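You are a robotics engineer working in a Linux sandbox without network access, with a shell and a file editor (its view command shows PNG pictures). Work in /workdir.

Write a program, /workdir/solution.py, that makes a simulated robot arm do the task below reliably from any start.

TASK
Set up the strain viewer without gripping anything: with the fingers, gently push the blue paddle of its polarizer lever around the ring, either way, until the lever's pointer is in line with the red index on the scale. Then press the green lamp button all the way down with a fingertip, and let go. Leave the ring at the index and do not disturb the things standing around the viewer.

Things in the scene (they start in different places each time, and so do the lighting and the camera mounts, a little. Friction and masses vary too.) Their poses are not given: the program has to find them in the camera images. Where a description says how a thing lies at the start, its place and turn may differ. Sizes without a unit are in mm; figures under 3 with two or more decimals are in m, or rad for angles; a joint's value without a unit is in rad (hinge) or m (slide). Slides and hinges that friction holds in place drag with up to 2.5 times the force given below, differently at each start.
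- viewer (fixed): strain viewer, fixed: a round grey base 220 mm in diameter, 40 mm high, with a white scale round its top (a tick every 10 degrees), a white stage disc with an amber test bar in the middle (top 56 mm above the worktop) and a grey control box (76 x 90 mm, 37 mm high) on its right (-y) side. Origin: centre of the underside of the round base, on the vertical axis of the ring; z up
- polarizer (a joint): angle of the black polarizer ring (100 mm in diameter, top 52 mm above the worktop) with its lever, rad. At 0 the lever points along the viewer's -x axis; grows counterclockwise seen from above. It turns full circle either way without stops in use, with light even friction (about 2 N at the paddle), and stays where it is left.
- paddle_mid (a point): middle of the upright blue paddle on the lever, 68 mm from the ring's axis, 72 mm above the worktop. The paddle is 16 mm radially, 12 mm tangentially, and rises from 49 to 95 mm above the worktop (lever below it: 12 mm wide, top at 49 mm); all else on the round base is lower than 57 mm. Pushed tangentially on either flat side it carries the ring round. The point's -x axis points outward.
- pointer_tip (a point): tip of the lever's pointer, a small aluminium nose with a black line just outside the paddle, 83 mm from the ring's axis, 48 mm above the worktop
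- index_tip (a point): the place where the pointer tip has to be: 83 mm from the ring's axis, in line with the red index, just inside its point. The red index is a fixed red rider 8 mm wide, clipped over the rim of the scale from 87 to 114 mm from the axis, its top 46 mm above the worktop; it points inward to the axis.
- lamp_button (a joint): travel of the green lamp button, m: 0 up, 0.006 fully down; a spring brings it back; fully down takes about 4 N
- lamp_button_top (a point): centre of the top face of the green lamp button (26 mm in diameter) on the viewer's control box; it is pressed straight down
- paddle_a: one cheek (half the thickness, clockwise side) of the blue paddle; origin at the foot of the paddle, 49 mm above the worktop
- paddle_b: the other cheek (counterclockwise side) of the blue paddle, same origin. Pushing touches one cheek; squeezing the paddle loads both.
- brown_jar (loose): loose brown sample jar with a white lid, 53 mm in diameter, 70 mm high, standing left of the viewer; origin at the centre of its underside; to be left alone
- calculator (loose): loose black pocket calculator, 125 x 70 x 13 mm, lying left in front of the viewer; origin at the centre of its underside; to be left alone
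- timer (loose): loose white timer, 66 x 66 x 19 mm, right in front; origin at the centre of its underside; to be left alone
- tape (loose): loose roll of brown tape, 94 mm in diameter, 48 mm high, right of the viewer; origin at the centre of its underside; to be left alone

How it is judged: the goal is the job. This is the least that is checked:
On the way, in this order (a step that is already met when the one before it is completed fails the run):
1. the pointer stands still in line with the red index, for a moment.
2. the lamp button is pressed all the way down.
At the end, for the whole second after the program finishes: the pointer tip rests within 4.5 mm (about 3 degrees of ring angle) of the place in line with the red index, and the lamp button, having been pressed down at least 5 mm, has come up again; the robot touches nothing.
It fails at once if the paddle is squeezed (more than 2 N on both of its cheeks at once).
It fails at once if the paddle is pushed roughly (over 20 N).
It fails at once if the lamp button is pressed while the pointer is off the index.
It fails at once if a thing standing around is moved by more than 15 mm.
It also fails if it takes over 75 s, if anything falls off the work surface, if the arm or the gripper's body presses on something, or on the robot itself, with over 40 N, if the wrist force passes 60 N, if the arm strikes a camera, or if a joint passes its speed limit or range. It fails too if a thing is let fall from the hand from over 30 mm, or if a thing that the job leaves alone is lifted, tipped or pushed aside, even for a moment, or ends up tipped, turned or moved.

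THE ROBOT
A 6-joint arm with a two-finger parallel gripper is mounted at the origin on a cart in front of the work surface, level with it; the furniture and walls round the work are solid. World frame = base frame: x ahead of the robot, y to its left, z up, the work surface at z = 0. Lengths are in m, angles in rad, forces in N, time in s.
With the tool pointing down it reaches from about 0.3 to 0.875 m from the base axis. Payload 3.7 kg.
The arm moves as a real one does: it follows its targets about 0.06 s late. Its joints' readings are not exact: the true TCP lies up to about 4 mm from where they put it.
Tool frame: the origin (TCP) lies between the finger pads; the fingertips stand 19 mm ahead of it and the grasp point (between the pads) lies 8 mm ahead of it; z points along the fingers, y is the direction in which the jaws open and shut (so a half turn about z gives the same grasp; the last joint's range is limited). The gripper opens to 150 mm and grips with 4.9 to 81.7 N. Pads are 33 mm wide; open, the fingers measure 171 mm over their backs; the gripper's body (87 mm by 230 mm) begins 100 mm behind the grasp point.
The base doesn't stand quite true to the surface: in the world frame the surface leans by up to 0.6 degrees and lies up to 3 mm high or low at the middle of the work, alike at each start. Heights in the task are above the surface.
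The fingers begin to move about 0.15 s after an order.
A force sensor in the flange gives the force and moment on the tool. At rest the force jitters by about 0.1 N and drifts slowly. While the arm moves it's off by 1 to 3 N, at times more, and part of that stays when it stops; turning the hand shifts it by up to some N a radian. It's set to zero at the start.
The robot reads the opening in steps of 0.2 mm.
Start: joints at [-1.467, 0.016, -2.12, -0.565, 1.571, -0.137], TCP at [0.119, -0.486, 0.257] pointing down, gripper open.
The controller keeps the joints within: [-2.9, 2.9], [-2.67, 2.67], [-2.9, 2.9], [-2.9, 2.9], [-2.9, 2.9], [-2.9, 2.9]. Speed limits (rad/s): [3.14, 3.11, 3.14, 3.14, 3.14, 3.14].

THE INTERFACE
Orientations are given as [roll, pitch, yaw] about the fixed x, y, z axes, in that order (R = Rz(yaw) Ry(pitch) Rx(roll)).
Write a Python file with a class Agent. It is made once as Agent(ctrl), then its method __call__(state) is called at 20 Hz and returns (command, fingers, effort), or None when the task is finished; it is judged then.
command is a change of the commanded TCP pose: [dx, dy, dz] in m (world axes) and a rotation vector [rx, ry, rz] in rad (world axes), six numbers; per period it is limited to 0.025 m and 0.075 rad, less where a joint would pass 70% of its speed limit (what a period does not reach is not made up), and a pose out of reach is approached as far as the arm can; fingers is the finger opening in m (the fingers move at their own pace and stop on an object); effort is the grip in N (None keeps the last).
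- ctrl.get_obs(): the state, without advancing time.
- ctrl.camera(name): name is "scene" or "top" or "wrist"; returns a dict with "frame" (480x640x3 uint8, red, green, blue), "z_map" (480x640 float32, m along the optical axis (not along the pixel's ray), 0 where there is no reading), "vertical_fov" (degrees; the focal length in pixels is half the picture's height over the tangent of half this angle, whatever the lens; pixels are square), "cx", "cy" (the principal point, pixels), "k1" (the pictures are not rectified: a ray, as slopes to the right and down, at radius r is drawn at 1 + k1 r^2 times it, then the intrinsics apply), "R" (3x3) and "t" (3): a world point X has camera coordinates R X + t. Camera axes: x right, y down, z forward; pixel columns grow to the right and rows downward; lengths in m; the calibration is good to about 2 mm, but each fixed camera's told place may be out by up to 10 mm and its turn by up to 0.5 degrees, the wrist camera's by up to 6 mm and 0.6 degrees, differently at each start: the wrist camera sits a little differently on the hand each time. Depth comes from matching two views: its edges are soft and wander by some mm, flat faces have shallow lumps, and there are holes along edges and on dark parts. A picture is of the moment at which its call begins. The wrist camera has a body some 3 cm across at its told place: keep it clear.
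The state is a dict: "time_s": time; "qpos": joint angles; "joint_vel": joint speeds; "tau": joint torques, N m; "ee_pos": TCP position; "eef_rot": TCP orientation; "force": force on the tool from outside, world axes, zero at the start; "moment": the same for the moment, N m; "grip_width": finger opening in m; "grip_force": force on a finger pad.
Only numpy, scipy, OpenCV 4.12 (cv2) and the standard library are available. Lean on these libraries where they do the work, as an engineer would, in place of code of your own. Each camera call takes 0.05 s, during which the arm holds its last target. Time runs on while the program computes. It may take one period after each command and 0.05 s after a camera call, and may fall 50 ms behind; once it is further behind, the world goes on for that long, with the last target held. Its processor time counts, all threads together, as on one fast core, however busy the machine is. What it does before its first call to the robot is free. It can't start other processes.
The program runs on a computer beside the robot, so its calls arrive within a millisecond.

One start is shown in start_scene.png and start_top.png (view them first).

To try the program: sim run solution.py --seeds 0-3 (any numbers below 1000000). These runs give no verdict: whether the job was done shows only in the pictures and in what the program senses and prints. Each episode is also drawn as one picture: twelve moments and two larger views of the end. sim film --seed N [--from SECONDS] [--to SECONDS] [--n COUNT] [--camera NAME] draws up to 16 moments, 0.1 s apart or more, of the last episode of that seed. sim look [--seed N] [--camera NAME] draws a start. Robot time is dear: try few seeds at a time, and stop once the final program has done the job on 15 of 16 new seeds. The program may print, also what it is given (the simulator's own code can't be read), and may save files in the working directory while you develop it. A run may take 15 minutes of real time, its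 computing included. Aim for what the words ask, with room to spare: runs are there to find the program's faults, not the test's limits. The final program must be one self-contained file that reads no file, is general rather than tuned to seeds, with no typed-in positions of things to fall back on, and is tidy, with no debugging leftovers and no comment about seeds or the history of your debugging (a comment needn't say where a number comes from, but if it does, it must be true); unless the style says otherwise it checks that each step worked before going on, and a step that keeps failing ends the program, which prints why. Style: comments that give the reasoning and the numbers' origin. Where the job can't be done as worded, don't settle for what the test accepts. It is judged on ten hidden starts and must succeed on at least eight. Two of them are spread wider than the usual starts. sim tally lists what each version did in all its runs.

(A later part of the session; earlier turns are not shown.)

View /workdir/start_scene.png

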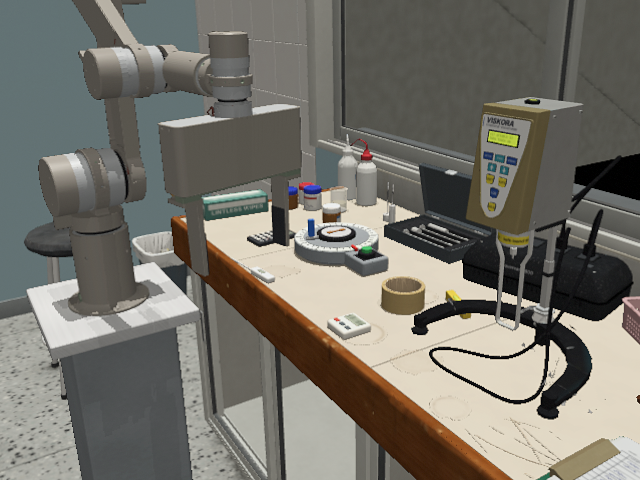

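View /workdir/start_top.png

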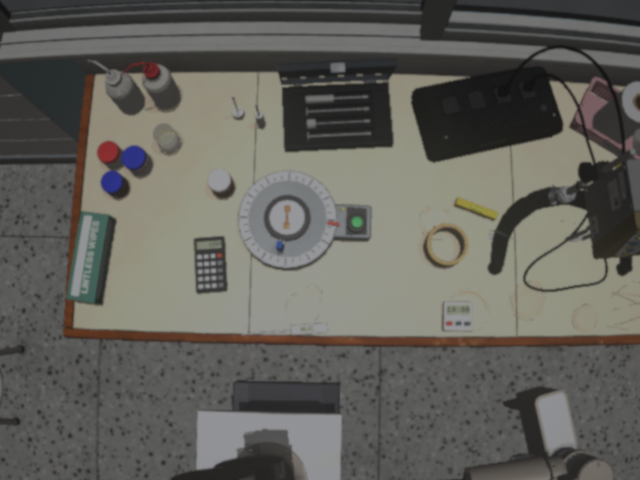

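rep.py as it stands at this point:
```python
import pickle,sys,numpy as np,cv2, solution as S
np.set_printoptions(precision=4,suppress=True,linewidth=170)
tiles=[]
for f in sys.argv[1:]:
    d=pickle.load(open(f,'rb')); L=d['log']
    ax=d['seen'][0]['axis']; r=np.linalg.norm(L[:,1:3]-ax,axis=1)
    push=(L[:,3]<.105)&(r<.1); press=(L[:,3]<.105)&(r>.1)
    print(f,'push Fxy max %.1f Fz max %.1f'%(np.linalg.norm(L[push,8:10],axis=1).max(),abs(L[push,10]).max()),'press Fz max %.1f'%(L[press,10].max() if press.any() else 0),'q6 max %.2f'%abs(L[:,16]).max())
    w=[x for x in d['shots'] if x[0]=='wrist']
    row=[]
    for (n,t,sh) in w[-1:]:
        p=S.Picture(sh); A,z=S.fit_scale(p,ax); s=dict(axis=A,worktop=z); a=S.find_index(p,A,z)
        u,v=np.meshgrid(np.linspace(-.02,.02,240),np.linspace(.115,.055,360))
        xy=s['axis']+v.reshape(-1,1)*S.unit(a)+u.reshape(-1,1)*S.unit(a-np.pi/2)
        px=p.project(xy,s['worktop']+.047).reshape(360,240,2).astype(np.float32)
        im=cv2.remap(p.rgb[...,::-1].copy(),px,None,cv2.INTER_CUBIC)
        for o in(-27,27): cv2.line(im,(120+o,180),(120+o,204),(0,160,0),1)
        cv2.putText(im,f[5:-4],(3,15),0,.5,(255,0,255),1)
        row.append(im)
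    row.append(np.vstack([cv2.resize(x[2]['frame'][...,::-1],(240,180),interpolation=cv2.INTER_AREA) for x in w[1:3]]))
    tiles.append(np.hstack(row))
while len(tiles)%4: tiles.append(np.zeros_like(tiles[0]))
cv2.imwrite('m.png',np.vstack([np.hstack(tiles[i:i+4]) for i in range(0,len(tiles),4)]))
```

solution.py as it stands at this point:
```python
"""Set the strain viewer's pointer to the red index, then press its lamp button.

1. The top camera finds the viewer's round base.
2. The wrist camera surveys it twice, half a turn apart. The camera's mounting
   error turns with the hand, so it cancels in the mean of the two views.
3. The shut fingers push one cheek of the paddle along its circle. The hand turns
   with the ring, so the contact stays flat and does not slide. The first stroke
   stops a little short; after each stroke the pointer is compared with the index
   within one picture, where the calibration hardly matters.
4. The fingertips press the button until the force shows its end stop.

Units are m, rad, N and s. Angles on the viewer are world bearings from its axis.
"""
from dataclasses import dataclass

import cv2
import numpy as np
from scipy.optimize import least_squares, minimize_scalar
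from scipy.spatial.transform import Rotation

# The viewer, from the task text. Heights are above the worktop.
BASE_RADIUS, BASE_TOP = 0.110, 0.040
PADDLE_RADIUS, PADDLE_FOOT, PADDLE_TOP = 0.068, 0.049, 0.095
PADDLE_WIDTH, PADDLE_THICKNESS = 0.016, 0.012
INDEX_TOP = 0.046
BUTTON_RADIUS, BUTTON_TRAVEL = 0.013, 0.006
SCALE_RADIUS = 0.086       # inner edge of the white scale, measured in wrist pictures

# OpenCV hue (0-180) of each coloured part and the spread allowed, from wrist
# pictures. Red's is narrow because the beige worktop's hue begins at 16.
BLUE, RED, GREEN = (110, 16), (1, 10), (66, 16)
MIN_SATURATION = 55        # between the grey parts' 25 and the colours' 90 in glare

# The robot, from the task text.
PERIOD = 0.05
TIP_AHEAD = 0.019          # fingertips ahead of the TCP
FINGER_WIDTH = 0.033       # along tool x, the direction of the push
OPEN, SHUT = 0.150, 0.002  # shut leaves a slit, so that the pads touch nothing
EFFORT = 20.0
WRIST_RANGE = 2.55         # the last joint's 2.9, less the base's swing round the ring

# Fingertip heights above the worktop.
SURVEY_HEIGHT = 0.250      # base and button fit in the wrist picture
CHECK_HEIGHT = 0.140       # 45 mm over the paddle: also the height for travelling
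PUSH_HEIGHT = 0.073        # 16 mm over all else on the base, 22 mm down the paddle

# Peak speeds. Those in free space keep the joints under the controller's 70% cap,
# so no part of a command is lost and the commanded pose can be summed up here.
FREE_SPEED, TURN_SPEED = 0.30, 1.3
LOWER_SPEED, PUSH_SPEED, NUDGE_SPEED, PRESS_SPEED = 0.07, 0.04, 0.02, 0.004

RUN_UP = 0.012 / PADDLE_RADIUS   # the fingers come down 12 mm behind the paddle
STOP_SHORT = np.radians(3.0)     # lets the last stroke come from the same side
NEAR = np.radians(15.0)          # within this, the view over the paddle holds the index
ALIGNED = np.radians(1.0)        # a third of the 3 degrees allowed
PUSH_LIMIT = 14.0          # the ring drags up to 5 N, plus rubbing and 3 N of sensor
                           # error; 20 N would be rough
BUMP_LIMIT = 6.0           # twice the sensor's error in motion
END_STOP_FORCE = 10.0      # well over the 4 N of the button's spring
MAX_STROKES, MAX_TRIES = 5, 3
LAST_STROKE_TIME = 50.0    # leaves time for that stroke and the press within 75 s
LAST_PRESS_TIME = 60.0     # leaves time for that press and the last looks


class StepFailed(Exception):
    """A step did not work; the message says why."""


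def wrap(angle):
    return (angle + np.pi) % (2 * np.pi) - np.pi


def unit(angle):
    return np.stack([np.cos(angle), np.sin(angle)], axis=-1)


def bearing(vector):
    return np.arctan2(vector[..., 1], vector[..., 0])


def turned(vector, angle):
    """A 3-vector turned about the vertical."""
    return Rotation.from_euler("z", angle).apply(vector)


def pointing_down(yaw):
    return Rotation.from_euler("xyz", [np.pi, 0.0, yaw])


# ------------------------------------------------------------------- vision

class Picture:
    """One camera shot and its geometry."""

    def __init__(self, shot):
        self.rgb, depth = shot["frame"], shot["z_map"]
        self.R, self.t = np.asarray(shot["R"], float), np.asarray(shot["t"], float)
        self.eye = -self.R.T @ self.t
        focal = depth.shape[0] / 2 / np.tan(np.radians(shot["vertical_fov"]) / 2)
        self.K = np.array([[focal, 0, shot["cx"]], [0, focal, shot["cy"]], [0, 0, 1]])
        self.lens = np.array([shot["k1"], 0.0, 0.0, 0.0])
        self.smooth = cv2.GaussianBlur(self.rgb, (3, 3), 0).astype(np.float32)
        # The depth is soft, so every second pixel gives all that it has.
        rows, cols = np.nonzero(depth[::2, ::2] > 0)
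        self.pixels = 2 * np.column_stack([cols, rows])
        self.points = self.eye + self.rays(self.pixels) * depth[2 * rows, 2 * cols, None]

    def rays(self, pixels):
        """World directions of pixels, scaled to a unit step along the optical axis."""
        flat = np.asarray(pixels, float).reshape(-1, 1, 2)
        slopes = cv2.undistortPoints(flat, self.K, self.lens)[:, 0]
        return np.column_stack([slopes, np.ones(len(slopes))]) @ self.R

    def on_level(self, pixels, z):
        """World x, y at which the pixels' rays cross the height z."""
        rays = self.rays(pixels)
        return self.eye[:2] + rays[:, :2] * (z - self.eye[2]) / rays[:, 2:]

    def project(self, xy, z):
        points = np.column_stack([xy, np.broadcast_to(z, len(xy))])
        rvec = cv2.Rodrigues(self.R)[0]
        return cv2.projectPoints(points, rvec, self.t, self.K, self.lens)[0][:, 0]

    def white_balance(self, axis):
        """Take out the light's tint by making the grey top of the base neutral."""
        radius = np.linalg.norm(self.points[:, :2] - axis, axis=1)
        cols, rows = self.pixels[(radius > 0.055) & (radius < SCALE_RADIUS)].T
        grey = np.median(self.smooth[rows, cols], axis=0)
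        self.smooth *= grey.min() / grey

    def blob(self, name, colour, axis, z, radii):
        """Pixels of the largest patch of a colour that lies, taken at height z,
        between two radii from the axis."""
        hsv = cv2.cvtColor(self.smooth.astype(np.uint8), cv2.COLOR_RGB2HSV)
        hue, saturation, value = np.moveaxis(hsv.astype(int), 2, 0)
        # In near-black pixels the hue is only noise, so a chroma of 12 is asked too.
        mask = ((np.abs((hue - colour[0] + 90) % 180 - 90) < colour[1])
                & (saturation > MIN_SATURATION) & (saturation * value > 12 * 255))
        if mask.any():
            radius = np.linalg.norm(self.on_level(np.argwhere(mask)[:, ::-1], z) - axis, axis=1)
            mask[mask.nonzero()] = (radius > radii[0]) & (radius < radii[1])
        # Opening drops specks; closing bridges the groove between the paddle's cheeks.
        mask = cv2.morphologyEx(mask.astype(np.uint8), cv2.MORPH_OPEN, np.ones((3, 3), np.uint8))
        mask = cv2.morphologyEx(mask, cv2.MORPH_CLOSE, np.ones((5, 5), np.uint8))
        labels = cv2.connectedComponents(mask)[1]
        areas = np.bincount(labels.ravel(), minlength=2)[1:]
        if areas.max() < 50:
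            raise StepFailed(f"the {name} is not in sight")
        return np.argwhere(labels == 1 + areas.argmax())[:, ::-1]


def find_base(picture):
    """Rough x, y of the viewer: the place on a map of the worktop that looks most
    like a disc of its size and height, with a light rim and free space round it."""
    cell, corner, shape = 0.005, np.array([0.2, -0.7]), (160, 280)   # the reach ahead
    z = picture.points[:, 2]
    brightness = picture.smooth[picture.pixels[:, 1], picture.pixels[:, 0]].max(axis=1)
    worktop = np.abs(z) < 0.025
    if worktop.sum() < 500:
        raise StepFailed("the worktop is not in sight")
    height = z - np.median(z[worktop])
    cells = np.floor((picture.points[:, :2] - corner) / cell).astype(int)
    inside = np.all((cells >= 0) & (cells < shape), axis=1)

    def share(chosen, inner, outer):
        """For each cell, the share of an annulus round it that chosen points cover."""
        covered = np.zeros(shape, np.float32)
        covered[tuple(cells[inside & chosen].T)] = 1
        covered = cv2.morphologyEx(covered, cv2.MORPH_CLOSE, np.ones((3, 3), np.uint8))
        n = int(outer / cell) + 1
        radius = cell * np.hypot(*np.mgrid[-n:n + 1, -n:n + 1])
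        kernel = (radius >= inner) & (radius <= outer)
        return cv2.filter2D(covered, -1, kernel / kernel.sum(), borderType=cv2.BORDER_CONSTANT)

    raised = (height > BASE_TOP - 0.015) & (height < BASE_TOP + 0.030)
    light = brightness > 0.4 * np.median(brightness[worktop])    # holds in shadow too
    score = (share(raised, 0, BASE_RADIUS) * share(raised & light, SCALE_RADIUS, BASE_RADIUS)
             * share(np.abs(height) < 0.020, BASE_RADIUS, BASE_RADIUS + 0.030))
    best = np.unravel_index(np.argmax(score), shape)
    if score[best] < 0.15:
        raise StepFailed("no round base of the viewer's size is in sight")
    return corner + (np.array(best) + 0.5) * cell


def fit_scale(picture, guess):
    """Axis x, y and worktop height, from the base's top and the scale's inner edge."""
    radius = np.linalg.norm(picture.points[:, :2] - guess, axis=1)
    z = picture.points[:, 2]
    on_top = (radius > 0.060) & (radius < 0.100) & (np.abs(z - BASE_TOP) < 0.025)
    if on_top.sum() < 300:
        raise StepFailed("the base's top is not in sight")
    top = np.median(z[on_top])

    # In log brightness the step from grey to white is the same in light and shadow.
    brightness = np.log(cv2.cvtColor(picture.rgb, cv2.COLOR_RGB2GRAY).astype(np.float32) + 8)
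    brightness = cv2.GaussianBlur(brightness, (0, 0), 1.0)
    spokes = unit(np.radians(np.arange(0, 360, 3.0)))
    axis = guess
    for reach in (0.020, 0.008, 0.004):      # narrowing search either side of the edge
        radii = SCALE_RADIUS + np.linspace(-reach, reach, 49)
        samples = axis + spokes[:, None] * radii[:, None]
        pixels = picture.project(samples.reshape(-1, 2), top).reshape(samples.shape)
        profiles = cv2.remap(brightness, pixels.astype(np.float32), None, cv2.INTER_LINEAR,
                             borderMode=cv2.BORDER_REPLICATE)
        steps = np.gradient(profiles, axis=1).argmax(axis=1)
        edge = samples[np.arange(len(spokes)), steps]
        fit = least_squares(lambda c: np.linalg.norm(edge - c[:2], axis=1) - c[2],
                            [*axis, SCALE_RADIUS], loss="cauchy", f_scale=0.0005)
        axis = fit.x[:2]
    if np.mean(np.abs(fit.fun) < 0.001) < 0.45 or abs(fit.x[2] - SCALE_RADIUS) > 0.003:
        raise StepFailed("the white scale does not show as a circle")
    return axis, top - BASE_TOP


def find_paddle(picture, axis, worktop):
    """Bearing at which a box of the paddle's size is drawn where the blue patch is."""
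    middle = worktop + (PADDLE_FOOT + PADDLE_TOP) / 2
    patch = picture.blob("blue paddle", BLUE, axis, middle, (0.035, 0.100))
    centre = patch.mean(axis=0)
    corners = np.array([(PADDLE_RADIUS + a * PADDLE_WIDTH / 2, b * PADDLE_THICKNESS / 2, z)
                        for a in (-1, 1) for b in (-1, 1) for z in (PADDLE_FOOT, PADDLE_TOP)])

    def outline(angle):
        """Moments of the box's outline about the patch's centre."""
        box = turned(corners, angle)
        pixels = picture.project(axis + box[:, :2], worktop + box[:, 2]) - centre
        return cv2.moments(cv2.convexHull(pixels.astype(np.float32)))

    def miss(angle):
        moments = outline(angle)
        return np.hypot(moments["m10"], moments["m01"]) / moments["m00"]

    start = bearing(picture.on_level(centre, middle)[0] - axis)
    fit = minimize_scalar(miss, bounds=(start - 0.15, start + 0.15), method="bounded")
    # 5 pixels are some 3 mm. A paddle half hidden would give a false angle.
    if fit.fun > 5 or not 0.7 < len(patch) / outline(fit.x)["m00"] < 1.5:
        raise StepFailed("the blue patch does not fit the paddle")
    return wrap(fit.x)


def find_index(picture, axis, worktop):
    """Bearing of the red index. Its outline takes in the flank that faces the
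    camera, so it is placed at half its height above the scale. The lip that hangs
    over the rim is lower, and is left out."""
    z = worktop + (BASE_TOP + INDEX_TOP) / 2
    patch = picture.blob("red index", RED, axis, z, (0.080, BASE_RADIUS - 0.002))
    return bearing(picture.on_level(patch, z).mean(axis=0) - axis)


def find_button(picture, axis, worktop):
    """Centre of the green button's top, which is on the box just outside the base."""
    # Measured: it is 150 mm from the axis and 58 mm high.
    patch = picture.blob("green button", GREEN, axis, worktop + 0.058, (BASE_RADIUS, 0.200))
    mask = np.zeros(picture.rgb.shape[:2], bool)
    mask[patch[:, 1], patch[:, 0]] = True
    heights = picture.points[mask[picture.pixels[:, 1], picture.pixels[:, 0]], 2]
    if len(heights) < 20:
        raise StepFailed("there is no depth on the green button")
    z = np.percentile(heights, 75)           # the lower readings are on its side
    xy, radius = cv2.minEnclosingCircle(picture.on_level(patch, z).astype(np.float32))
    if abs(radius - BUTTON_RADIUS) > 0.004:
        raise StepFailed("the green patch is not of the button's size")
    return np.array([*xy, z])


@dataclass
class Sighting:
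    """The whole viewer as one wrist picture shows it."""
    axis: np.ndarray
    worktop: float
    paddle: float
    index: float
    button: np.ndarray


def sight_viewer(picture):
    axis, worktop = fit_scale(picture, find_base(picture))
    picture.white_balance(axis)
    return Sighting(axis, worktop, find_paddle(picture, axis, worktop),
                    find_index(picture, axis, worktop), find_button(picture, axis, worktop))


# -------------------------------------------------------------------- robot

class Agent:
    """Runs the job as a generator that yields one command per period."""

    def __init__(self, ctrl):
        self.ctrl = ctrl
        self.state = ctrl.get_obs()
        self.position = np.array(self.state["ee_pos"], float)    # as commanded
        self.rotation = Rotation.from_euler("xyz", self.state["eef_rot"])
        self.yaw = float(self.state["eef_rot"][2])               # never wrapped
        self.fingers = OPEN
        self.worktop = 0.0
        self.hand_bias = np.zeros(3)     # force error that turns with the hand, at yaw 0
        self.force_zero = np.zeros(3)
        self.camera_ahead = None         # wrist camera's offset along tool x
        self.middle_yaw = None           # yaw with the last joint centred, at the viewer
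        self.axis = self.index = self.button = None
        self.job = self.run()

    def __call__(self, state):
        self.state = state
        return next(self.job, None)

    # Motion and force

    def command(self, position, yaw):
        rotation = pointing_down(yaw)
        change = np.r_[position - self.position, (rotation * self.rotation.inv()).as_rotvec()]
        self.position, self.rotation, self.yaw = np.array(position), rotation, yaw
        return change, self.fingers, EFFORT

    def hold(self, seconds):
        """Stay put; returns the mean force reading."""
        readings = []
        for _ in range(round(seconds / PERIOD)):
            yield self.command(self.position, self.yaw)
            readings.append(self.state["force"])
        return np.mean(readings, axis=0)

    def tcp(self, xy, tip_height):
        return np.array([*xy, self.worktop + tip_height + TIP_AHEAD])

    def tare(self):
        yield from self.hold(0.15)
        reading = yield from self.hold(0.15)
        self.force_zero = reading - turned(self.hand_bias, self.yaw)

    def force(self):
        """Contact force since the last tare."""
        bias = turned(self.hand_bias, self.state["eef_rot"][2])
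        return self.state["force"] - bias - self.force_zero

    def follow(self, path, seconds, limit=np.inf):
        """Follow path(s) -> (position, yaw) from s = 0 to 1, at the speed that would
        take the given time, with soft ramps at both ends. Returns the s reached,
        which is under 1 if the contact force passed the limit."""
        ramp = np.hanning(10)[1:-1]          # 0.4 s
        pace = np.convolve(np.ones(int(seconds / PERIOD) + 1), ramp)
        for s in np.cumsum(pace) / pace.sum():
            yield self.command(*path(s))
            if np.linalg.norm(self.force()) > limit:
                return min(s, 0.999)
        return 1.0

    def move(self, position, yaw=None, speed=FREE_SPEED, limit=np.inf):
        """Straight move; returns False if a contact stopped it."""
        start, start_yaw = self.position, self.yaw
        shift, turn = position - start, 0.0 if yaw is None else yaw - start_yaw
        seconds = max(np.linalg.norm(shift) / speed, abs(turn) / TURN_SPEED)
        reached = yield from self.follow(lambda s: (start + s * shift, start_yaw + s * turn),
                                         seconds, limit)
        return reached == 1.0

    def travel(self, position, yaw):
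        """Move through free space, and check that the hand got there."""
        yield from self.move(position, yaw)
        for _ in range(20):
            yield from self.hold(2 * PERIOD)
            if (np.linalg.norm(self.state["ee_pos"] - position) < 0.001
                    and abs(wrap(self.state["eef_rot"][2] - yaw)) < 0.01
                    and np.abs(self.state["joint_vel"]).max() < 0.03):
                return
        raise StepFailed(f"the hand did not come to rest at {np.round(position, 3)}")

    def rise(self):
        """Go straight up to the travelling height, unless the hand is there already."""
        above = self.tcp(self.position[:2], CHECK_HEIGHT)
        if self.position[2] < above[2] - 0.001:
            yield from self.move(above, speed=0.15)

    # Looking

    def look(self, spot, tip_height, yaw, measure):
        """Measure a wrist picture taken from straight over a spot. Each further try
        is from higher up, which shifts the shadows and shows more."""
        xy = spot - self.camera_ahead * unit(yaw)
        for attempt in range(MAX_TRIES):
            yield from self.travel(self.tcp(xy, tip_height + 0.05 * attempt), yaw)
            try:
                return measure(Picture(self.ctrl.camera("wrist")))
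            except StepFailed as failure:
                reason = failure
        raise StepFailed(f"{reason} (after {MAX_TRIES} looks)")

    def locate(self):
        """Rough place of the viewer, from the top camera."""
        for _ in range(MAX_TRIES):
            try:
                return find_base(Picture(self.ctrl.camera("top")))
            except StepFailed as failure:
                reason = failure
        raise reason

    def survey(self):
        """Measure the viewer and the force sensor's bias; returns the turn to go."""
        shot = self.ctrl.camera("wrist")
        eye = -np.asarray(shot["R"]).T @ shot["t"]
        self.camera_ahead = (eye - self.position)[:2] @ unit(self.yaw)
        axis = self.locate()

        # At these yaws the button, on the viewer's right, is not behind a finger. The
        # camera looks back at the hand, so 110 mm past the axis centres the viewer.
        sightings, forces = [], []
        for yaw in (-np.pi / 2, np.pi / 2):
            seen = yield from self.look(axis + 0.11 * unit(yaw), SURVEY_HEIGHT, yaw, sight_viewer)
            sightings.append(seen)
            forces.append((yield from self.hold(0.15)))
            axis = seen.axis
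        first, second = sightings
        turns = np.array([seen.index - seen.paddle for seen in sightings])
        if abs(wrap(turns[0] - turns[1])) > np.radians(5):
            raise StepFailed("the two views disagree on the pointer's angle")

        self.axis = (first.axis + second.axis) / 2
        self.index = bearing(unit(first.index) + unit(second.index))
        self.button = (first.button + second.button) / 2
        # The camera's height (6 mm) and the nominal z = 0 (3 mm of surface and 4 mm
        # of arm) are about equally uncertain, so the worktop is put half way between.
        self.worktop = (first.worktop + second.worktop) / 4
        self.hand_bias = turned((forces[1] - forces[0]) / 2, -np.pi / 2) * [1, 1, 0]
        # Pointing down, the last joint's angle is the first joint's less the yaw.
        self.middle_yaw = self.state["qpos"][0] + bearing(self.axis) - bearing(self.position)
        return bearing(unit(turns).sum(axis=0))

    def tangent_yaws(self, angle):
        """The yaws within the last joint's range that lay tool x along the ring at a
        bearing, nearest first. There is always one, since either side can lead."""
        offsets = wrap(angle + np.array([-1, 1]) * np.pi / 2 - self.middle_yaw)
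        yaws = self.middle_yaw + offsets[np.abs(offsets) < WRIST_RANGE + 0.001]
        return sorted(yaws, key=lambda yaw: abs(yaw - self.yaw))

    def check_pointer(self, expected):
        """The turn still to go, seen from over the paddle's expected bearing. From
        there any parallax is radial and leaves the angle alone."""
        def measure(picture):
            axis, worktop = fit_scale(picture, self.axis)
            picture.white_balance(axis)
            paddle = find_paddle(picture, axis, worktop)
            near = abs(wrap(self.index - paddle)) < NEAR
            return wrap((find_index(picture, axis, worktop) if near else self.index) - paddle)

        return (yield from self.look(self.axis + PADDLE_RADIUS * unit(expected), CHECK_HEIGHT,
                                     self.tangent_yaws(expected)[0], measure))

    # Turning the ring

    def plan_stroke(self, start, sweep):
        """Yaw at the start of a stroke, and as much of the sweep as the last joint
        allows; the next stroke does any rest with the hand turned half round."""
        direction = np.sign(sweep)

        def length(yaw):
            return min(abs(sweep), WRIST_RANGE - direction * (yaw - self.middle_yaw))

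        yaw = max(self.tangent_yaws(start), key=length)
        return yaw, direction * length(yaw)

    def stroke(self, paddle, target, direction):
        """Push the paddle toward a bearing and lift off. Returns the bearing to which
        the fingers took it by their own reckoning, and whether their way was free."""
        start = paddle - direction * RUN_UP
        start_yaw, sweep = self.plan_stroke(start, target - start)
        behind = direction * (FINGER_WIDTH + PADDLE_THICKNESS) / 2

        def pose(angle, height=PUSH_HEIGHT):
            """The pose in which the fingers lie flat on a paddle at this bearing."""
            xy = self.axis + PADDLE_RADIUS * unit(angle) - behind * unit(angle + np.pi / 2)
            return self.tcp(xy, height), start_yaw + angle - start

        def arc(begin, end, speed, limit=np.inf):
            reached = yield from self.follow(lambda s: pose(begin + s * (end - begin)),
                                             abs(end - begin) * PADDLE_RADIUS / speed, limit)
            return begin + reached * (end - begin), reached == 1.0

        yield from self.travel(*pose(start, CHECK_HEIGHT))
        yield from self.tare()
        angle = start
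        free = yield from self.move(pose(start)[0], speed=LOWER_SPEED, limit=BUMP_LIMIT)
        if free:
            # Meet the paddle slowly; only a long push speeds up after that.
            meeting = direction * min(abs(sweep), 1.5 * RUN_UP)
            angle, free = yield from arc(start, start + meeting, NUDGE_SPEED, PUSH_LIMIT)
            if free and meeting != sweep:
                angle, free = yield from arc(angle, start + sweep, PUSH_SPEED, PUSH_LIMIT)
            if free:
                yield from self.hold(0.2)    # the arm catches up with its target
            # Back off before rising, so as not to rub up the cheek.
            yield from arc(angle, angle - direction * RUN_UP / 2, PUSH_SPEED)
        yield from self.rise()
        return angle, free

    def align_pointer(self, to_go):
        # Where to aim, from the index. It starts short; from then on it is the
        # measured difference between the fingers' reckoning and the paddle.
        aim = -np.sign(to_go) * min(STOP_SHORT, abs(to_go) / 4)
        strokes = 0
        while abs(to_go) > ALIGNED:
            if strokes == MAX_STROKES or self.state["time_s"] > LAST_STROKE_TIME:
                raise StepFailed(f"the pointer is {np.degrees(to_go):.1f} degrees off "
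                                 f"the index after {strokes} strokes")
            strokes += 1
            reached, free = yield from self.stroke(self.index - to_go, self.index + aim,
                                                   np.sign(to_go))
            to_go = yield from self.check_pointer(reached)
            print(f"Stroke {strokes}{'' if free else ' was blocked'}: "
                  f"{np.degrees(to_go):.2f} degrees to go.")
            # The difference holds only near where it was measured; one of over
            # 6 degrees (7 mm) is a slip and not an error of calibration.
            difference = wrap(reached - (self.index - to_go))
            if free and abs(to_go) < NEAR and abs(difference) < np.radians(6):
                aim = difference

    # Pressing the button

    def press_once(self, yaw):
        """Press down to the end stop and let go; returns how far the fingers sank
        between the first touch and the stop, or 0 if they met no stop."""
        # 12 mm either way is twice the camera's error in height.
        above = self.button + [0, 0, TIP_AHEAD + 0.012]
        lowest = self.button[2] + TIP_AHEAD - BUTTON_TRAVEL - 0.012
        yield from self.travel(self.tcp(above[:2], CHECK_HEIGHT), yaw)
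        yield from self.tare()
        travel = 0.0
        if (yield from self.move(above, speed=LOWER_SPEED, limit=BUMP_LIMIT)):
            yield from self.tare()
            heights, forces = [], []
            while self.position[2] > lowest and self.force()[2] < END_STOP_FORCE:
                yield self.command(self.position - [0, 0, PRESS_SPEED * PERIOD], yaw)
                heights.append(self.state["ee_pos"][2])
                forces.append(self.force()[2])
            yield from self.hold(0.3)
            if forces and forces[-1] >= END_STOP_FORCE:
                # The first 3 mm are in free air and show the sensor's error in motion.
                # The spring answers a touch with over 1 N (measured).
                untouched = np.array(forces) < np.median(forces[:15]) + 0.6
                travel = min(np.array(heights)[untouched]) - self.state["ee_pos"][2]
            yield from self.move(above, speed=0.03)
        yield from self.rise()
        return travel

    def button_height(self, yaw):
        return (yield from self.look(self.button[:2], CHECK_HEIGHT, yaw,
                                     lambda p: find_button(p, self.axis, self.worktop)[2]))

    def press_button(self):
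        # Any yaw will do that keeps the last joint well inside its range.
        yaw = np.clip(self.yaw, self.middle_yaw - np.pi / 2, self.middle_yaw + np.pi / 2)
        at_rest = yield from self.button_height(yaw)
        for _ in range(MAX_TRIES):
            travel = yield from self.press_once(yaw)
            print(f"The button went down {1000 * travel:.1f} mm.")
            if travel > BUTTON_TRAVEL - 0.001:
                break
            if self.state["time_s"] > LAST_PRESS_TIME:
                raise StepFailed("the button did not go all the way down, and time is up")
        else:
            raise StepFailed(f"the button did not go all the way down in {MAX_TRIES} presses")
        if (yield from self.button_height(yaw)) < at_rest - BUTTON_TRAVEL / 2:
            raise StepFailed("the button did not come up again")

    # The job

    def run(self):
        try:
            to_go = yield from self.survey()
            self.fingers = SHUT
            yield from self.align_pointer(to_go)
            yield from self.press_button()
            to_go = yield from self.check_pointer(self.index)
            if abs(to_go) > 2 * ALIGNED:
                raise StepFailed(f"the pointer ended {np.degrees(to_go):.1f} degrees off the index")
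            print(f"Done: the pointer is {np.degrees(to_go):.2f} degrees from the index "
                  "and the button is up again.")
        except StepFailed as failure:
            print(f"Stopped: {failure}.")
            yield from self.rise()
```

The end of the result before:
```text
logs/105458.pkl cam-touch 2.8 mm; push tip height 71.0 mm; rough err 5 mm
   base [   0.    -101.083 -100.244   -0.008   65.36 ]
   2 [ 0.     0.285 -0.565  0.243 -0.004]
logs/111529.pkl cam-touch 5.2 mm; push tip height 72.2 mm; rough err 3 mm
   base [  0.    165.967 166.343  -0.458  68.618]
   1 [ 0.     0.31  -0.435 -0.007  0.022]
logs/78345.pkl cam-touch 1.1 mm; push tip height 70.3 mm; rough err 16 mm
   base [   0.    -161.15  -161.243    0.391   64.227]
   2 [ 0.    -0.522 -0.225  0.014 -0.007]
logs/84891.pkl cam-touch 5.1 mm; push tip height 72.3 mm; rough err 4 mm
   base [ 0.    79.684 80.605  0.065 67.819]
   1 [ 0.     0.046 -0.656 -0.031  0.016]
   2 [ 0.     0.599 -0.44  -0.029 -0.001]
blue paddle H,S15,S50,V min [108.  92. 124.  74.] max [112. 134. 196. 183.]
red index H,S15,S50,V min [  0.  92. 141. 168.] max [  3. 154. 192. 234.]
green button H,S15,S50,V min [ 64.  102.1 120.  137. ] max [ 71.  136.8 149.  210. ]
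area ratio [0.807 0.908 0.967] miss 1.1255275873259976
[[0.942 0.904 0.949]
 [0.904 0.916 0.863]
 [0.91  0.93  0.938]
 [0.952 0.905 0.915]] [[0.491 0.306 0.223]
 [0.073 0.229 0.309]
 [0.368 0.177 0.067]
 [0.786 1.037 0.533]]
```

```bash
cd /workdir; python3 - <<'E'
s=open('solution.py').read()
a='''        # 12 mm either way is twice the camera's error in height.
        above = self.button + [0, 0, TIP_AHEAD + 0.012]
        lowest = self.button[2] + TIP_AHEAD - BUTTON_TRAVEL - 0.012
'''
b='''        # Both margins are at least twice the camera's 6 mm of error in height.
        above = self.button + [0, 0, TIP_AHEAD + 0.012]
        lowest = self.button[2] + TIP_AHEAD - BUTTON_TRAVEL - 0.015
'''
assert a in s
open('solution.py','w').write(s.replace(a,b))
E
rm logs/*; (cat solution.py tail.py; echo "WRIST_RANGE=1.6; STOP_SHORT=np.radians(-5)") > stress.py; sim run stress.py --seeds 0 && python3 rep.py logs/*.pkl; cat solution.py
```

```text
seed 0: ran (43.99 s, 0.69 s of it while the program computed)
  peaks (forces smoothed over 0.04 s; joint_speed as a share of its limit): {'wrist_N': 15.26, 'joint_speed': 0.39}
  printed:
      t=2.8 [ 0.5959 -0.0089] top 0.0066 [ 161.82   42.82 -119.  ] [ 0.5389 -0.15    0.0639]
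      t=6.2 [ 0.595  -0.0193] top 0.0064 [ 161.78   42.92 -118.86] [ 0.5386 -0.1567  0.0655]
      t=16.6 0.0759
    Stroke 1: 4.35 degrees to go.
      t=22.9 0.0215
    Stroke 2: 1.23 degrees to go.
      t=29.1 -0.0037
    Stroke 3: -0.21 degrees to go.
      t=30.4 0.0652
    The button went down 6.3 mm.
      t=41.3 0.0652
      t=42.5 -0.0021
    Done: the pointer is -0.12 degrees from the index and the button is up again.
    logs/75636.pkl 0 relooks
seed 0 drawn, picture: /workdir/pics/film_8_0.png
1 run
logs/75636.pkl push Fxy max 7.1 Fz max 3.9 press Fz max 13.0 q6 max 1.65
"""Set the strain viewer's pointer to the red index, then press its lamp button.

1. The top camera finds the viewer's round base.
2. The wrist camera surveys it twice, half a turn apart. The camera's mounting
   error turns with the hand, so it cancels in the mean of the two views.
3. The shut fingers push one cheek of the paddle along its circle. The hand turns
   with the ring, so the contact stays flat and does not slide. The first stroke
   stops a little short; after each stroke the pointer is compared with the index
   within one picture, where the calibration hardly matters.
4. The fingertips press the button until the force shows its end stop.

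Units are m, rad, N and s. Angles on the viewer are world bearings from its axis.
"""
from dataclasses import dataclass

import cv2
import numpy as np
from scipy.optimize import least_squares, minimize_scalar
from scipy.spatial.transform import Rotation

# The viewer, from the task text. Heights are above the worktop.
BASE_RADIUS, BASE_TOP = 0.110, 0.040
PADDLE_RADIUS, PADDLE_FOOT, PADDLE_TOP = 0.068, 0.049, 0.095
PADDLE_WIDTH, PADDLE_THICKNESS = 0.016, 0.012
INDEX_TOP = 0.046
BUTTON_RADIUS, BUTTON_TRAVEL = 0.013, 0.006
SCALE_RADIUS = 0.086       # inner edge of the white scale, measured in wrist pictures

# OpenCV hue (0-180) of each coloured part and the spread allowed, from wrist
# pictures. Red's is narrow because the beige worktop's hue begins at 16.
BLUE, RED, GREEN = (110, 16), (1, 10), (66, 16)
MIN_SATURATION = 55        # between the grey parts' 25 and the colours' 90 in glare

# The robot, from the task text.
PERIOD = 0.05
TIP_AHEAD = 0.019          # fingertips ahead of the TCP
FINGER_WIDTH = 0.033       # along tool x, the direction of the push
OPEN, SHUT = 0.150, 0.002  # shut leaves a slit, so that the pads touch nothing
EFFORT = 20.0
WRIST_RANGE = 2.55         # the last joint's 2.9, less the base's swing round the ring

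# Fingertip heights above the worktop.
SURVEY_HEIGHT = 0.250      # base and button fit in the wrist picture
CHECK_HEIGHT = 0.140       # 45 mm over the paddle: also the height for travelling
PUSH_HEIGHT = 0.073        # 16 mm over all else on the base, 22 mm down the paddle

# Peak speeds. Those in free space keep the joints under the controller's 70% cap,
# so no part of a command is lost and the commanded pose can be summed up here.
FREE_SPEED, TURN_SPEED = 0.30, 1.3
LOWER_SPEED, PUSH_SPEED, NUDGE_SPEED, PRESS_SPEED = 0.07, 0.04, 0.02, 0.004

RUN_UP = 0.012 / PADDLE_RADIUS   # the fingers come down 12 mm behind the paddle
STOP_SHORT = np.radians(3.0)     # lets the last stroke come from the same side
NEAR = np.radians(15.0)          # within this, the view over the paddle holds the index
ALIGNED = np.radians(1.0)        # a third of the 3 degrees allowed
PUSH_LIMIT = 14.0          # the ring drags up to 5 N, plus rubbing and 3 N of sensor
                           # error; 20 N would be rough
BUMP_LIMIT = 6.0           # twice the sensor's error in motion
END_STOP_FORCE = 10.0      # well over the 4 N of the button's spring
MAX_STROKES, MAX_TRIES = 5, 3
LAST_STROKE_TIME = 50.0    # leaves time for that stroke and the press within 75 s
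LAST_PRESS_TIME = 60.0     # leaves time for that press and the last looks


class StepFailed(Exception):
    """A step did not work; the message says why."""


def wrap(angle):
    return (angle + np.pi) % (2 * np.pi) - np.pi


def unit(angle):
    return np.stack([np.cos(angle), np.sin(angle)], axis=-1)


def bearing(vector):
    return np.arctan2(vector[..., 1], vector[..., 0])


def turned(vector, angle):
    """A 3-vector turned about the vertical."""
    return Rotation.from_euler("z", angle).apply(vector)


def pointing_down(yaw):
    return Rotation.from_euler("xyz", [np.pi, 0.0, yaw])


# ------------------------------------------------------------------- vision

class Picture:
    """One camera shot and its geometry."""

    def __init__(self, shot):
        self.rgb, depth = shot["frame"], shot["z_map"]
        self.R, self.t = np.asarray(shot["R"], float), np.asarray(shot["t"], float)
        self.eye = -self.R.T @ self.t
        focal = depth.shape[0] / 2 / np.tan(np.radians(shot["vertical_fov"]) / 2)
        self.K = np.array([[focal, 0, shot["cx"]], [0, focal, shot["cy"]], [0, 0, 1]])
        self.lens = np.array([shot["k1"], 0.0, 0.0, 0.0])
        self.smooth = cv2.GaussianBlur(self.rgb, (3, 3), 0).astype(np.float32)
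        # The depth is soft, so every second pixel gives all that it has.
        rows, cols = np.nonzero(depth[::2, ::2] > 0)
        self.pixels = 2 * np.column_stack([cols, rows])
        self.points = self.eye + self.rays(self.pixels) * depth[2 * rows, 2 * cols, None]

    def rays(self, pixels):
        """World directions of pixels, scaled to a unit step along the optical axis."""
        flat = np.asarray(pixels, float).reshape(-1, 1, 2)
        slopes = cv2.undistortPoints(flat, self.K, self.lens)[:, 0]
        return np.column_stack([slopes, np.ones(len(slopes))]) @ self.R

    def on_level(self, pixels, z):
        """World x, y at which the pixels' rays cross the height z."""
        rays = self.rays(pixels)
        return self.eye[:2] + rays[:, :2] * (z - self.eye[2]) / rays[:, 2:]

    def project(self, xy, z):
        points = np.column_stack([xy, np.broadcast_to(z, len(xy))])
        rvec = cv2.Rodrigues(self.R)[0]
        return cv2.projectPoints(points, rvec, self.t, self.K, self.lens)[0][:, 0]

    def white_balance(self, axis):
        """Take out the light's tint by making the grey top of the base neutral."""
        radius = np.linalg.norm(self.points[:, :2] - axis, axis=1)
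        cols, rows = self.pixels[(radius > 0.055) & (radius < SCALE_RADIUS)].T
        grey = np.median(self.smooth[rows, cols], axis=0)
        self.smooth *= grey.min() / grey

    def blob(self, name, colour, axis, z, radii):
        """Pixels of the largest patch of a colour that lies, taken at height z,
        between two radii from the axis."""
        hsv = cv2.cvtColor(self.smooth.astype(np.uint8), cv2.COLOR_RGB2HSV)
        hue, saturation, value = np.moveaxis(hsv.astype(int), 2, 0)
        # In near-black pixels the hue is only noise, so a chroma of 12 is asked too.
        mask = ((np.abs((hue - colour[0] + 90) % 180 - 90) < colour[1])
                & (saturation > MIN_SATURATION) & (saturation * value > 12 * 255))
        if mask.any():
            radius = np.linalg.norm(self.on_level(np.argwhere(mask)[:, ::-1], z) - axis, axis=1)
            mask[mask.nonzero()] = (radius > radii[0]) & (radius < radii[1])
        # Opening drops specks; closing bridges the groove between the paddle's cheeks.
        mask = cv2.morphologyEx(mask.astype(np.uint8), cv2.MORPH_OPEN, np.ones((3, 3), np.uint8))
        mask = cv2.morphologyEx(mask, cv2.MORPH_CLOSE, np.ones((5, 5), np.uint8))
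        labels = cv2.connectedComponents(mask)[1]
        areas = np.bincount(labels.ravel(), minlength=2)[1:]
        if areas.max() < 50:
            raise StepFailed(f"the {name} is not in sight")
        return np.argwhere(labels == 1 + areas.argmax())[:, ::-1]


def find_base(picture):
    """Rough x, y of the viewer: the place on a map of the worktop that looks most
    like a disc of its size and height, with a light rim and free space round it."""
    cell, corner, shape = 0.005, np.array([0.2, -0.7]), (160, 280)   # the reach ahead
    z = picture.points[:, 2]
    brightness = picture.smooth[picture.pixels[:, 1], picture.pixels[:, 0]].max(axis=1)
    worktop = np.abs(z) < 0.025
    if worktop.sum() < 500:
        raise StepFailed("the worktop is not in sight")
    height = z - np.median(z[worktop])
    cells = np.floor((picture.points[:, :2] - corner) / cell).astype(int)
    inside = np.all((cells >= 0) & (cells < shape), axis=1)

    def share(chosen, inner, outer):
        """For each cell, the share of an annulus round it that chosen points cover."""
        covered = np.zeros(shape, np.float32)
        covered[tuple(cells[inside & chosen].T)] = 1
        covered = cv2.morphologyEx(covered, cv2.MORPH_CLOSE, np.ones((3, 3), np.uint8))
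        n = int(outer / cell) + 1
        radius = cell * np.hypot(*np.mgrid[-n:n + 1, -n:n + 1])
        kernel = (radius >= inner) & (radius <= outer)
        return cv2.filter2D(covered, -1, kernel / kernel.sum(), borderType=cv2.BORDER_CONSTANT)

    raised = (height > BASE_TOP - 0.015) & (height < BASE_TOP + 0.030)
    light = brightness > 0.4 * np.median(brightness[worktop])    # holds in shadow too
    score = (share(raised, 0, BASE_RADIUS) * share(raised & light, SCALE_RADIUS, BASE_RADIUS)
             * share(np.abs(height) < 0.020, BASE_RADIUS, BASE_RADIUS + 0.030))
    best = np.unravel_index(np.argmax(score), shape)
    if score[best] < 0.15:
        raise StepFailed("no round base of the viewer's size is in sight")
    return corner + (np.array(best) + 0.5) * cell


def fit_scale(picture, guess):
    """Axis x, y and worktop height, from the base's top and the scale's inner edge."""
    radius = np.linalg.norm(picture.points[:, :2] - guess, axis=1)
    z = picture.points[:, 2]
    on_top = (radius > 0.060) & (radius < 0.100) & (np.abs(z - BASE_TOP) < 0.025)
    if on_top.sum() < 300:
        raise StepFailed("the base's top is not in sight")
    top = np.median(z[on_top])

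    # In log brightness the step from grey to white is the same in light and shadow.
    brightness = np.log(cv2.cvtColor(picture.rgb, cv2.COLOR_RGB2GRAY).astype(np.float32) + 8)
    brightness = cv2.GaussianBlur(brightness, (0, 0), 1.0)
    spokes = unit(np.radians(np.arange(0, 360, 3.0)))
    axis = guess
    for reach in (0.020, 0.008, 0.004):      # narrowing search either side of the edge
        radii = SCALE_RADIUS + np.linspace(-reach, reach, 49)
        samples = axis + spokes[:, None] * radii[:, None]
        pixels = picture.project(samples.reshape(-1, 2), top).reshape(samples.shape)
        profiles = cv2.remap(brightness, pixels.astype(np.float32), None, cv2.INTER_LINEAR,
                             borderMode=cv2.BORDER_REPLICATE)
        steps = np.gradient(profiles, axis=1).argmax(axis=1)
        edge = samples[np.arange(len(spokes)), steps]
        fit = least_squares(lambda c: np.linalg.norm(edge - c[:2], axis=1) - c[2],
                            [*axis, SCALE_RADIUS], loss="cauchy", f_scale=0.0005)
        axis = fit.x[:2]
    if np.mean(np.abs(fit.fun) < 0.001) < 0.45 or abs(fit.x[2] - SCALE_RADIUS) > 0.003:
        raise StepFailed("the white scale does not show as a circle")
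    return axis, top - BASE_TOP


def find_paddle(picture, axis, worktop):
    """Bearing at which a box of the paddle's size is drawn where the blue patch is."""
    middle = worktop + (PADDLE_FOOT + PADDLE_TOP) / 2
    patch = picture.blob("blue paddle", BLUE, axis, middle, (0.035, 0.100))
    centre = patch.mean(axis=0)
    corners = np.array([(PADDLE_RADIUS + a * PADDLE_WIDTH / 2, b * PADDLE_THICKNESS / 2, z)
                        for a in (-1, 1) for b in (-1, 1) for z in (PADDLE_FOOT, PADDLE_TOP)])

    def outline(angle):
        """Moments of the box's outline about the patch's centre."""
        box = turned(corners, angle)
        pixels = picture.project(axis + box[:, :2], worktop + box[:, 2]) - centre
        return cv2.moments(cv2.convexHull(pixels.astype(np.float32)))

    def miss(angle):
        moments = outline(angle)
        return np.hypot(moments["m10"], moments["m01"]) / moments["m00"]

    start = bearing(picture.on_level(centre, middle)[0] - axis)
    fit = minimize_scalar(miss, bounds=(start - 0.15, start + 0.15), method="bounded")
    # 5 pixels are some 3 mm. A paddle half hidden would give a false angle.
    if fit.fun > 5 or not 0.7 < len(patch) / outline(fit.x)["m00"] < 1.5:
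        raise StepFailed("the blue patch does not fit the paddle")
    return wrap(fit.x)


def find_index(picture, axis, worktop):
    """Bearing of the red index. Its outline takes in the flank that faces the
    camera, so it is placed at half its height above the scale. The lip that hangs
    over the rim is lower, and is left out."""
    z = worktop + (BASE_TOP + INDEX_TOP) / 2
    patch = picture.blob("red index", RED, axis, z, (0.080, BASE_RADIUS - 0.002))
    return bearing(picture.on_level(patch, z).mean(axis=0) - axis)


def find_button(picture, axis, worktop):
    """Centre of the green button's top, which is on the box just outside the base."""
    # Measured: it is 150 mm from the axis and 58 mm high.
    patch = picture.blob("green button", GREEN, axis, worktop + 0.058, (BASE_RADIUS, 0.200))
    mask = np.zeros(picture.rgb.shape[:2], bool)
    mask[patch[:, 1], patch[:, 0]] = True
    heights = picture.points[mask[picture.pixels[:, 1], picture.pixels[:, 0]], 2]
    if len(heights) < 20:
        raise StepFailed("there is no depth on the green button")
    z = np.percentile(heights, 75)           # the lower readings are on its side
    xy, radius = cv2.minEnclosingCircle(picture.on_level(patch, z).astype(np.float32))
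    if abs(radius - BUTTON_RADIUS) > 0.004:
        raise StepFailed("the green patch is not of the button's size")
    return np.array([*xy, z])


@dataclass
class Sighting:
    """The whole viewer as one wrist picture shows it."""
    axis: np.ndarray
    worktop: float
    paddle: float
    index: float
    button: np.ndarray


def sight_viewer(picture):
    axis, worktop = fit_scale(picture, find_base(picture))
    picture.white_balance(axis)
    return Sighting(axis, worktop, find_paddle(picture, axis, worktop),
                    find_index(picture, axis, worktop), find_button(picture, axis, worktop))


# -------------------------------------------------------------------- robot

class Agent:
    """Runs the job as a generator that yields one command per period."""

    def __init__(self, ctrl):
        self.ctrl = ctrl
        self.state = ctrl.get_obs()
        self.position = np.array(self.state["ee_pos"], float)    # as commanded
        self.rotation = Rotation.from_euler("xyz", self.state["eef_rot"])
        self.yaw = float(self.state["eef_rot"][2])               # never wrapped
        self.fingers = OPEN
        self.worktop = 0.0
        self.hand_bias = np.zeros(3)     # force error that turns with the hand, at yaw 0
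        self.force_zero = np.zeros(3)
        self.camera_ahead = None         # wrist camera's offset along tool x
        self.middle_yaw = None           # yaw with the last joint centred, at the viewer
        self.axis = self.index = self.button = None
        self.job = self.run()

    def __call__(self, state):
        self.state = state
        return next(self.job, None)

    # Motion and force

    def command(self, position, yaw):
        rotation = pointing_down(yaw)
        change = np.r_[position - self.position, (rotation * self.rotation.inv()).as_rotvec()]
        self.position, self.rotation, self.yaw = np.array(position), rotation, yaw
        return change, self.fingers, EFFORT

    def hold(self, seconds):
        """Stay put; returns the mean force reading."""
        readings = []
        for _ in range(round(seconds / PERIOD)):
            yield self.command(self.position, self.yaw)
            readings.append(self.state["force"])
        return np.mean(readings, axis=0)

    def tcp(self, xy, tip_height):
        return np.array([*xy, self.worktop + tip_height + TIP_AHEAD])

    def tare(self):
        yield from self.hold(0.15)
        reading = yield from self.hold(0.15)
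        self.force_zero = reading - turned(self.hand_bias, self.yaw)

    def force(self):
        """Contact force since the last tare."""
        bias = turned(self.hand_bias, self.state["eef_rot"][2])
        return self.state["force"] - bias - self.force_zero

    def follow(self, path, seconds, limit=np.inf):
        """Follow path(s) -> (position, yaw) from s = 0 to 1, at the speed that would
        take the given time, with soft ramps at both ends. Returns the s reached,
        which is under 1 if the contact force passed the limit."""
        ramp = np.hanning(10)[1:-1]          # 0.4 s
        pace = np.convolve(np.ones(int(seconds / PERIOD) + 1), ramp)
        for s in np.cumsum(pace) / pace.sum():
            yield self.command(*path(s))
            if np.linalg.norm(self.force()) > limit:
                return min(s, 0.999)
        return 1.0

    def move(self, position, yaw=None, speed=FREE_SPEED, limit=np.inf):
        """Straight move; returns False if a contact stopped it."""
        start, start_yaw = self.position, self.yaw
        shift, turn = position - start, 0.0 if yaw is None else yaw - start_yaw
        seconds = max(np.linalg.norm(shift) / speed, abs(turn) / TURN_SPEED)
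        reached = yield from self.follow(lambda s: (start + s * shift, start_yaw + s * turn),
                                         seconds, limit)
        return reached == 1.0

    def travel(self, position, yaw):
        """Move through free space, and check that the hand got there."""
        yield from self.move(position, yaw)
        for _ in range(20):
            yield from self.hold(2 * PERIOD)
            if (np.linalg.norm(self.state["ee_pos"] - position) < 0.001
                    and abs(wrap(self.state["eef_rot"][2] - yaw)) < 0.01
                    and np.abs(self.state["joint_vel"]).max() < 0.03):
                return
        raise StepFailed(f"the hand did not come to rest at {np.round(position, 3)}")

    def rise(self):
        """Go straight up to the travelling height, unless the hand is there already."""
        above = self.tcp(self.position[:2], CHECK_HEIGHT)
        if self.position[2] < above[2] - 0.001:
            yield from self.move(above, speed=0.15)

    # Looking

    def look(self, spot, tip_height, yaw, measure):
        """Measure a wrist picture taken from straight over a spot. Each further try
        is from higher up, which shifts the shadows and shows more."""
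        xy = spot - self.camera_ahead * unit(yaw)
        for attempt in range(MAX_TRIES):
            yield from self.travel(self.tcp(xy, tip_height + 0.05 * attempt), yaw)
            try:
                return measure(Picture(self.ctrl.camera("wrist")))
            except StepFailed as failure:
                reason = failure
        raise StepFailed(f"{reason} (after {MAX_TRIES} looks)")

    def locate(self):
        """Rough place of the viewer, from the top camera."""
        for _ in range(MAX_TRIES):
            try:
                return find_base(Picture(self.ctrl.camera("top")))
            except StepFailed as failure:
                reason = failure
        raise reason

    def survey(self):
        """Measure the viewer and the force sensor's bias; returns the turn to go."""
        shot = self.ctrl.camera("wrist")
        eye = -np.asarray(shot["R"]).T @ shot["t"]
        self.camera_ahead = (eye - self.position)[:2] @ unit(self.yaw)
        axis = self.locate()

        # At these yaws the button, on the viewer's right, is not behind a finger. The
        # camera looks back at the hand, so 110 mm past the axis centres the viewer.
        sightings, forces = [], []
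        for yaw in (-np.pi / 2, np.pi / 2):
            seen = yield from self.look(axis + 0.11 * unit(yaw), SURVEY_HEIGHT, yaw, sight_viewer)
            sightings.append(seen)
            forces.append((yield from self.hold(0.15)))
            axis = seen.axis
        first, second = sightings
        turns = np.array([seen.index - seen.paddle for seen in sightings])
        if abs(wrap(turns[0] - turns[1])) > np.radians(5):
            raise StepFailed("the two views disagree on the pointer's angle")

        self.axis = (first.axis + second.axis) / 2
        self.index = bearing(unit(first.index) + unit(second.index))
        self.button = (first.button + second.button) / 2
        # The camera's height (6 mm) and the nominal z = 0 (3 mm of surface and 4 mm
        # of arm) are about equally uncertain, so the worktop is put half way between.
        self.worktop = (first.worktop + second.worktop) / 4
        self.hand_bias = turned((forces[1] - forces[0]) / 2, -np.pi / 2) * [1, 1, 0]
        # Pointing down, the last joint's angle is the first joint's less the yaw.
        self.middle_yaw = self.state["qpos"][0] + bearing(self.axis) - bearing(self.position)
        return bearing(unit(turns).sum(axis=0))

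    def tangent_yaws(self, angle):
        """The yaws within the last joint's range that lay tool x along the ring at a
        bearing, nearest first. There is always one, since either side can lead."""
        offsets = wrap(angle + np.array([-1, 1]) * np.pi / 2 - self.middle_yaw)
        yaws = self.middle_yaw + offsets[np.abs(offsets) < WRIST_RANGE + 0.001]
        return sorted(yaws, key=lambda yaw: abs(yaw - self.yaw))

    def check_pointer(self, expected):
        """The turn still to go, seen from over the paddle's expected bearing. From
        there any parallax is radial and leaves the angle alone."""
        def measure(picture):
            axis, worktop = fit_scale(picture, self.axis)
            picture.white_balance(axis)
            paddle = find_paddle(picture, axis, worktop)
            near = abs(wrap(self.index - paddle)) < NEAR
            return wrap((find_index(picture, axis, worktop) if near else self.index) - paddle)

        return (yield from self.look(self.axis + PADDLE_RADIUS * unit(expected), CHECK_HEIGHT,
                                     self.tangent_yaws(expected)[0], measure))

    # Turning the ring

    def plan_stroke(self, start, sweep):
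        """Yaw at the start of a stroke, and as much of the sweep as the last joint
        allows; the next stroke does any rest with the hand turned half round."""
        direction = np.sign(sweep)

        def length(yaw):
            return min(abs(sweep), WRIST_RANGE - direction * (yaw - self.middle_yaw))

        yaw = max(self.tangent_yaws(start), key=length)
        return yaw, direction * length(yaw)

    def stroke(self, paddle, target, direction):
        """Push the paddle toward a bearing and lift off. Returns the bearing to which
        the fingers took it by their own reckoning, and whether their way was free."""
        start = paddle - direction * RUN_UP
        start_yaw, sweep = self.plan_stroke(start, target - start)
        behind = direction * (FINGER_WIDTH + PADDLE_THICKNESS) / 2

        def pose(angle, height=PUSH_HEIGHT):
            """The pose in which the fingers lie flat on a paddle at this bearing."""
            xy = self.axis + PADDLE_RADIUS * unit(angle) - behind * unit(angle + np.pi / 2)
            return self.tcp(xy, height), start_yaw + angle - start

        def arc(begin, end, speed, limit=np.inf):
            reached = yield from self.follow(lambda s: pose(begin + s * (end - begin)),
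                                             abs(end - begin) * PADDLE_RADIUS / speed, limit)
            return begin + reached * (end - begin), reached == 1.0

        yield from self.travel(*pose(start, CHECK_HEIGHT))
        yield from self.tare()
        angle = start
        free = yield from self.move(pose(start)[0], speed=LOWER_SPEED, limit=BUMP_LIMIT)
        if free:
            # Meet the paddle slowly; only a long push speeds up after that.
            meeting = direction * min(abs(sweep), 1.5 * RUN_UP)
            angle, free = yield from arc(start, start + meeting, NUDGE_SPEED, PUSH_LIMIT)
            if free and meeting != sweep:
                angle, free = yield from arc(angle, start + sweep, PUSH_SPEED, PUSH_LIMIT)
            if free:
                yield from self.hold(0.2)    # the arm catches up with its target
            # Back off before rising, so as not to rub up the cheek.
            yield from arc(angle, angle - direction * RUN_UP / 2, PUSH_SPEED)
        yield from self.rise()
        return angle, free

    def align_pointer(self, to_go):
        # Where to aim, from the index. It starts short; from then on it is the
        # measured difference between the fingers' reckoning and the paddle.
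        aim = -np.sign(to_go) * min(STOP_SHORT, abs(to_go) / 4)
        strokes = 0
        while abs(to_go) > ALIGNED:
            if strokes == MAX_STROKES or self.state["time_s"] > LAST_STROKE_TIME:
                raise StepFailed(f"the pointer is {np.degrees(to_go):.1f} degrees off "
                                 f"the index after {strokes} strokes")
            strokes += 1
            reached, free = yield from self.stroke(self.index - to_go, self.index + aim,
                                                   np.sign(to_go))
            to_go = yield from self.check_pointer(reached)
            print(f"Stroke {strokes}{'' if free else ' was blocked'}: "
                  f"{np.degrees(to_go):.2f} degrees to go.")
            # The difference holds only near where it was measured; one of over
            # 6 degrees (7 mm) is a slip and not an error of calibration.
            difference = wrap(reached - (self.index - to_go))
            if free and abs(to_go) < NEAR and abs(difference) < np.radians(6):
                aim = difference

    # Pressing the button

    def press_once(self, yaw):
        """Press down to the end stop and let go; returns how far the fingers sank
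        between the first touch and the stop, or 0 if they met no stop."""
        # Both margins are at least twice the camera's 6 mm of error in height.
        above = self.button + [0, 0, TIP_AHEAD + 0.012]
        lowest = self.button[2] + TIP_AHEAD - BUTTON_TRAVEL - 0.015
        yield from self.travel(self.tcp(above[:2], CHECK_HEIGHT), yaw)
        yield from self.tare()
        travel = 0.0
        if (yield from self.move(above, speed=LOWER_SPEED, limit=BUMP_LIMIT)):
            yield from self.tare()
            heights, forces = [], []
            while self.position[2] > lowest and self.force()[2] < END_STOP_FORCE:
                yield self.command(self.position - [0, 0, PRESS_SPEED * PERIOD], yaw)
                heights.append(self.state["ee_pos"][2])
                forces.append(self.force()[2])
            yield from self.hold(0.3)
            if forces and forces[-1] >= END_STOP_FORCE:
                # The first 3 mm are in free air and show the sensor's error in motion.
                # The spring answers a touch with over 1 N (measured).
                untouched = np.array(forces) < np.median(forces[:15]) + 0.6
                travel = min(np.array(heights)[untouched]) - self.state["ee_pos"][2]
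            yield from self.move(above, speed=0.03)
        yield from self.rise()
        return travel

    def button_height(self, yaw):
        return (yield from self.look(self.button[:2], CHECK_HEIGHT, yaw,
                                     lambda p: find_button(p, self.axis, self.worktop)[2]))

    def press_button(self):
        # Any yaw will do that keeps the last joint well inside its range.
        yaw = np.clip(self.yaw, self.middle_yaw - np.pi / 2, self.middle_yaw + np.pi / 2)
        at_rest = yield from self.button_height(yaw)
        for _ in range(MAX_TRIES):
            travel = yield from self.press_once(yaw)
            print(f"The button went down {1000 * travel:.1f} mm.")
            if travel > BUTTON_TRAVEL - 0.001:
                break
            if self.state["time_s"] > LAST_PRESS_TIME:
                raise StepFailed("the button did not go all the way down, and time is up")
        else:
            raise StepFailed(f"the button did not go all the way down in {MAX_TRIES} presses")
        if (yield from self.button_height(yaw)) < at_rest - BUTTON_TRAVEL / 2:
            raise StepFailed("the button did not come up again")

    # The job

    def run(self):
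        try:
            to_go = yield from self.survey()
            self.fingers = SHUT
            yield from self.align_pointer(to_go)
            yield from self.press_button()
            to_go = yield from self.check_pointer(self.index)
            if abs(to_go) > 2 * ALIGNED:
                raise StepFailed(f"the pointer ended {np.degrees(to_go):.1f} degrees off the index")
            print(f"Done: the pointer is {np.degrees(to_go):.2f} degrees from the index "
                  "and the button is up again.")
        except StepFailed as failure:
            print(f"Stopped: {failure}.")
            yield from self.rise()
```

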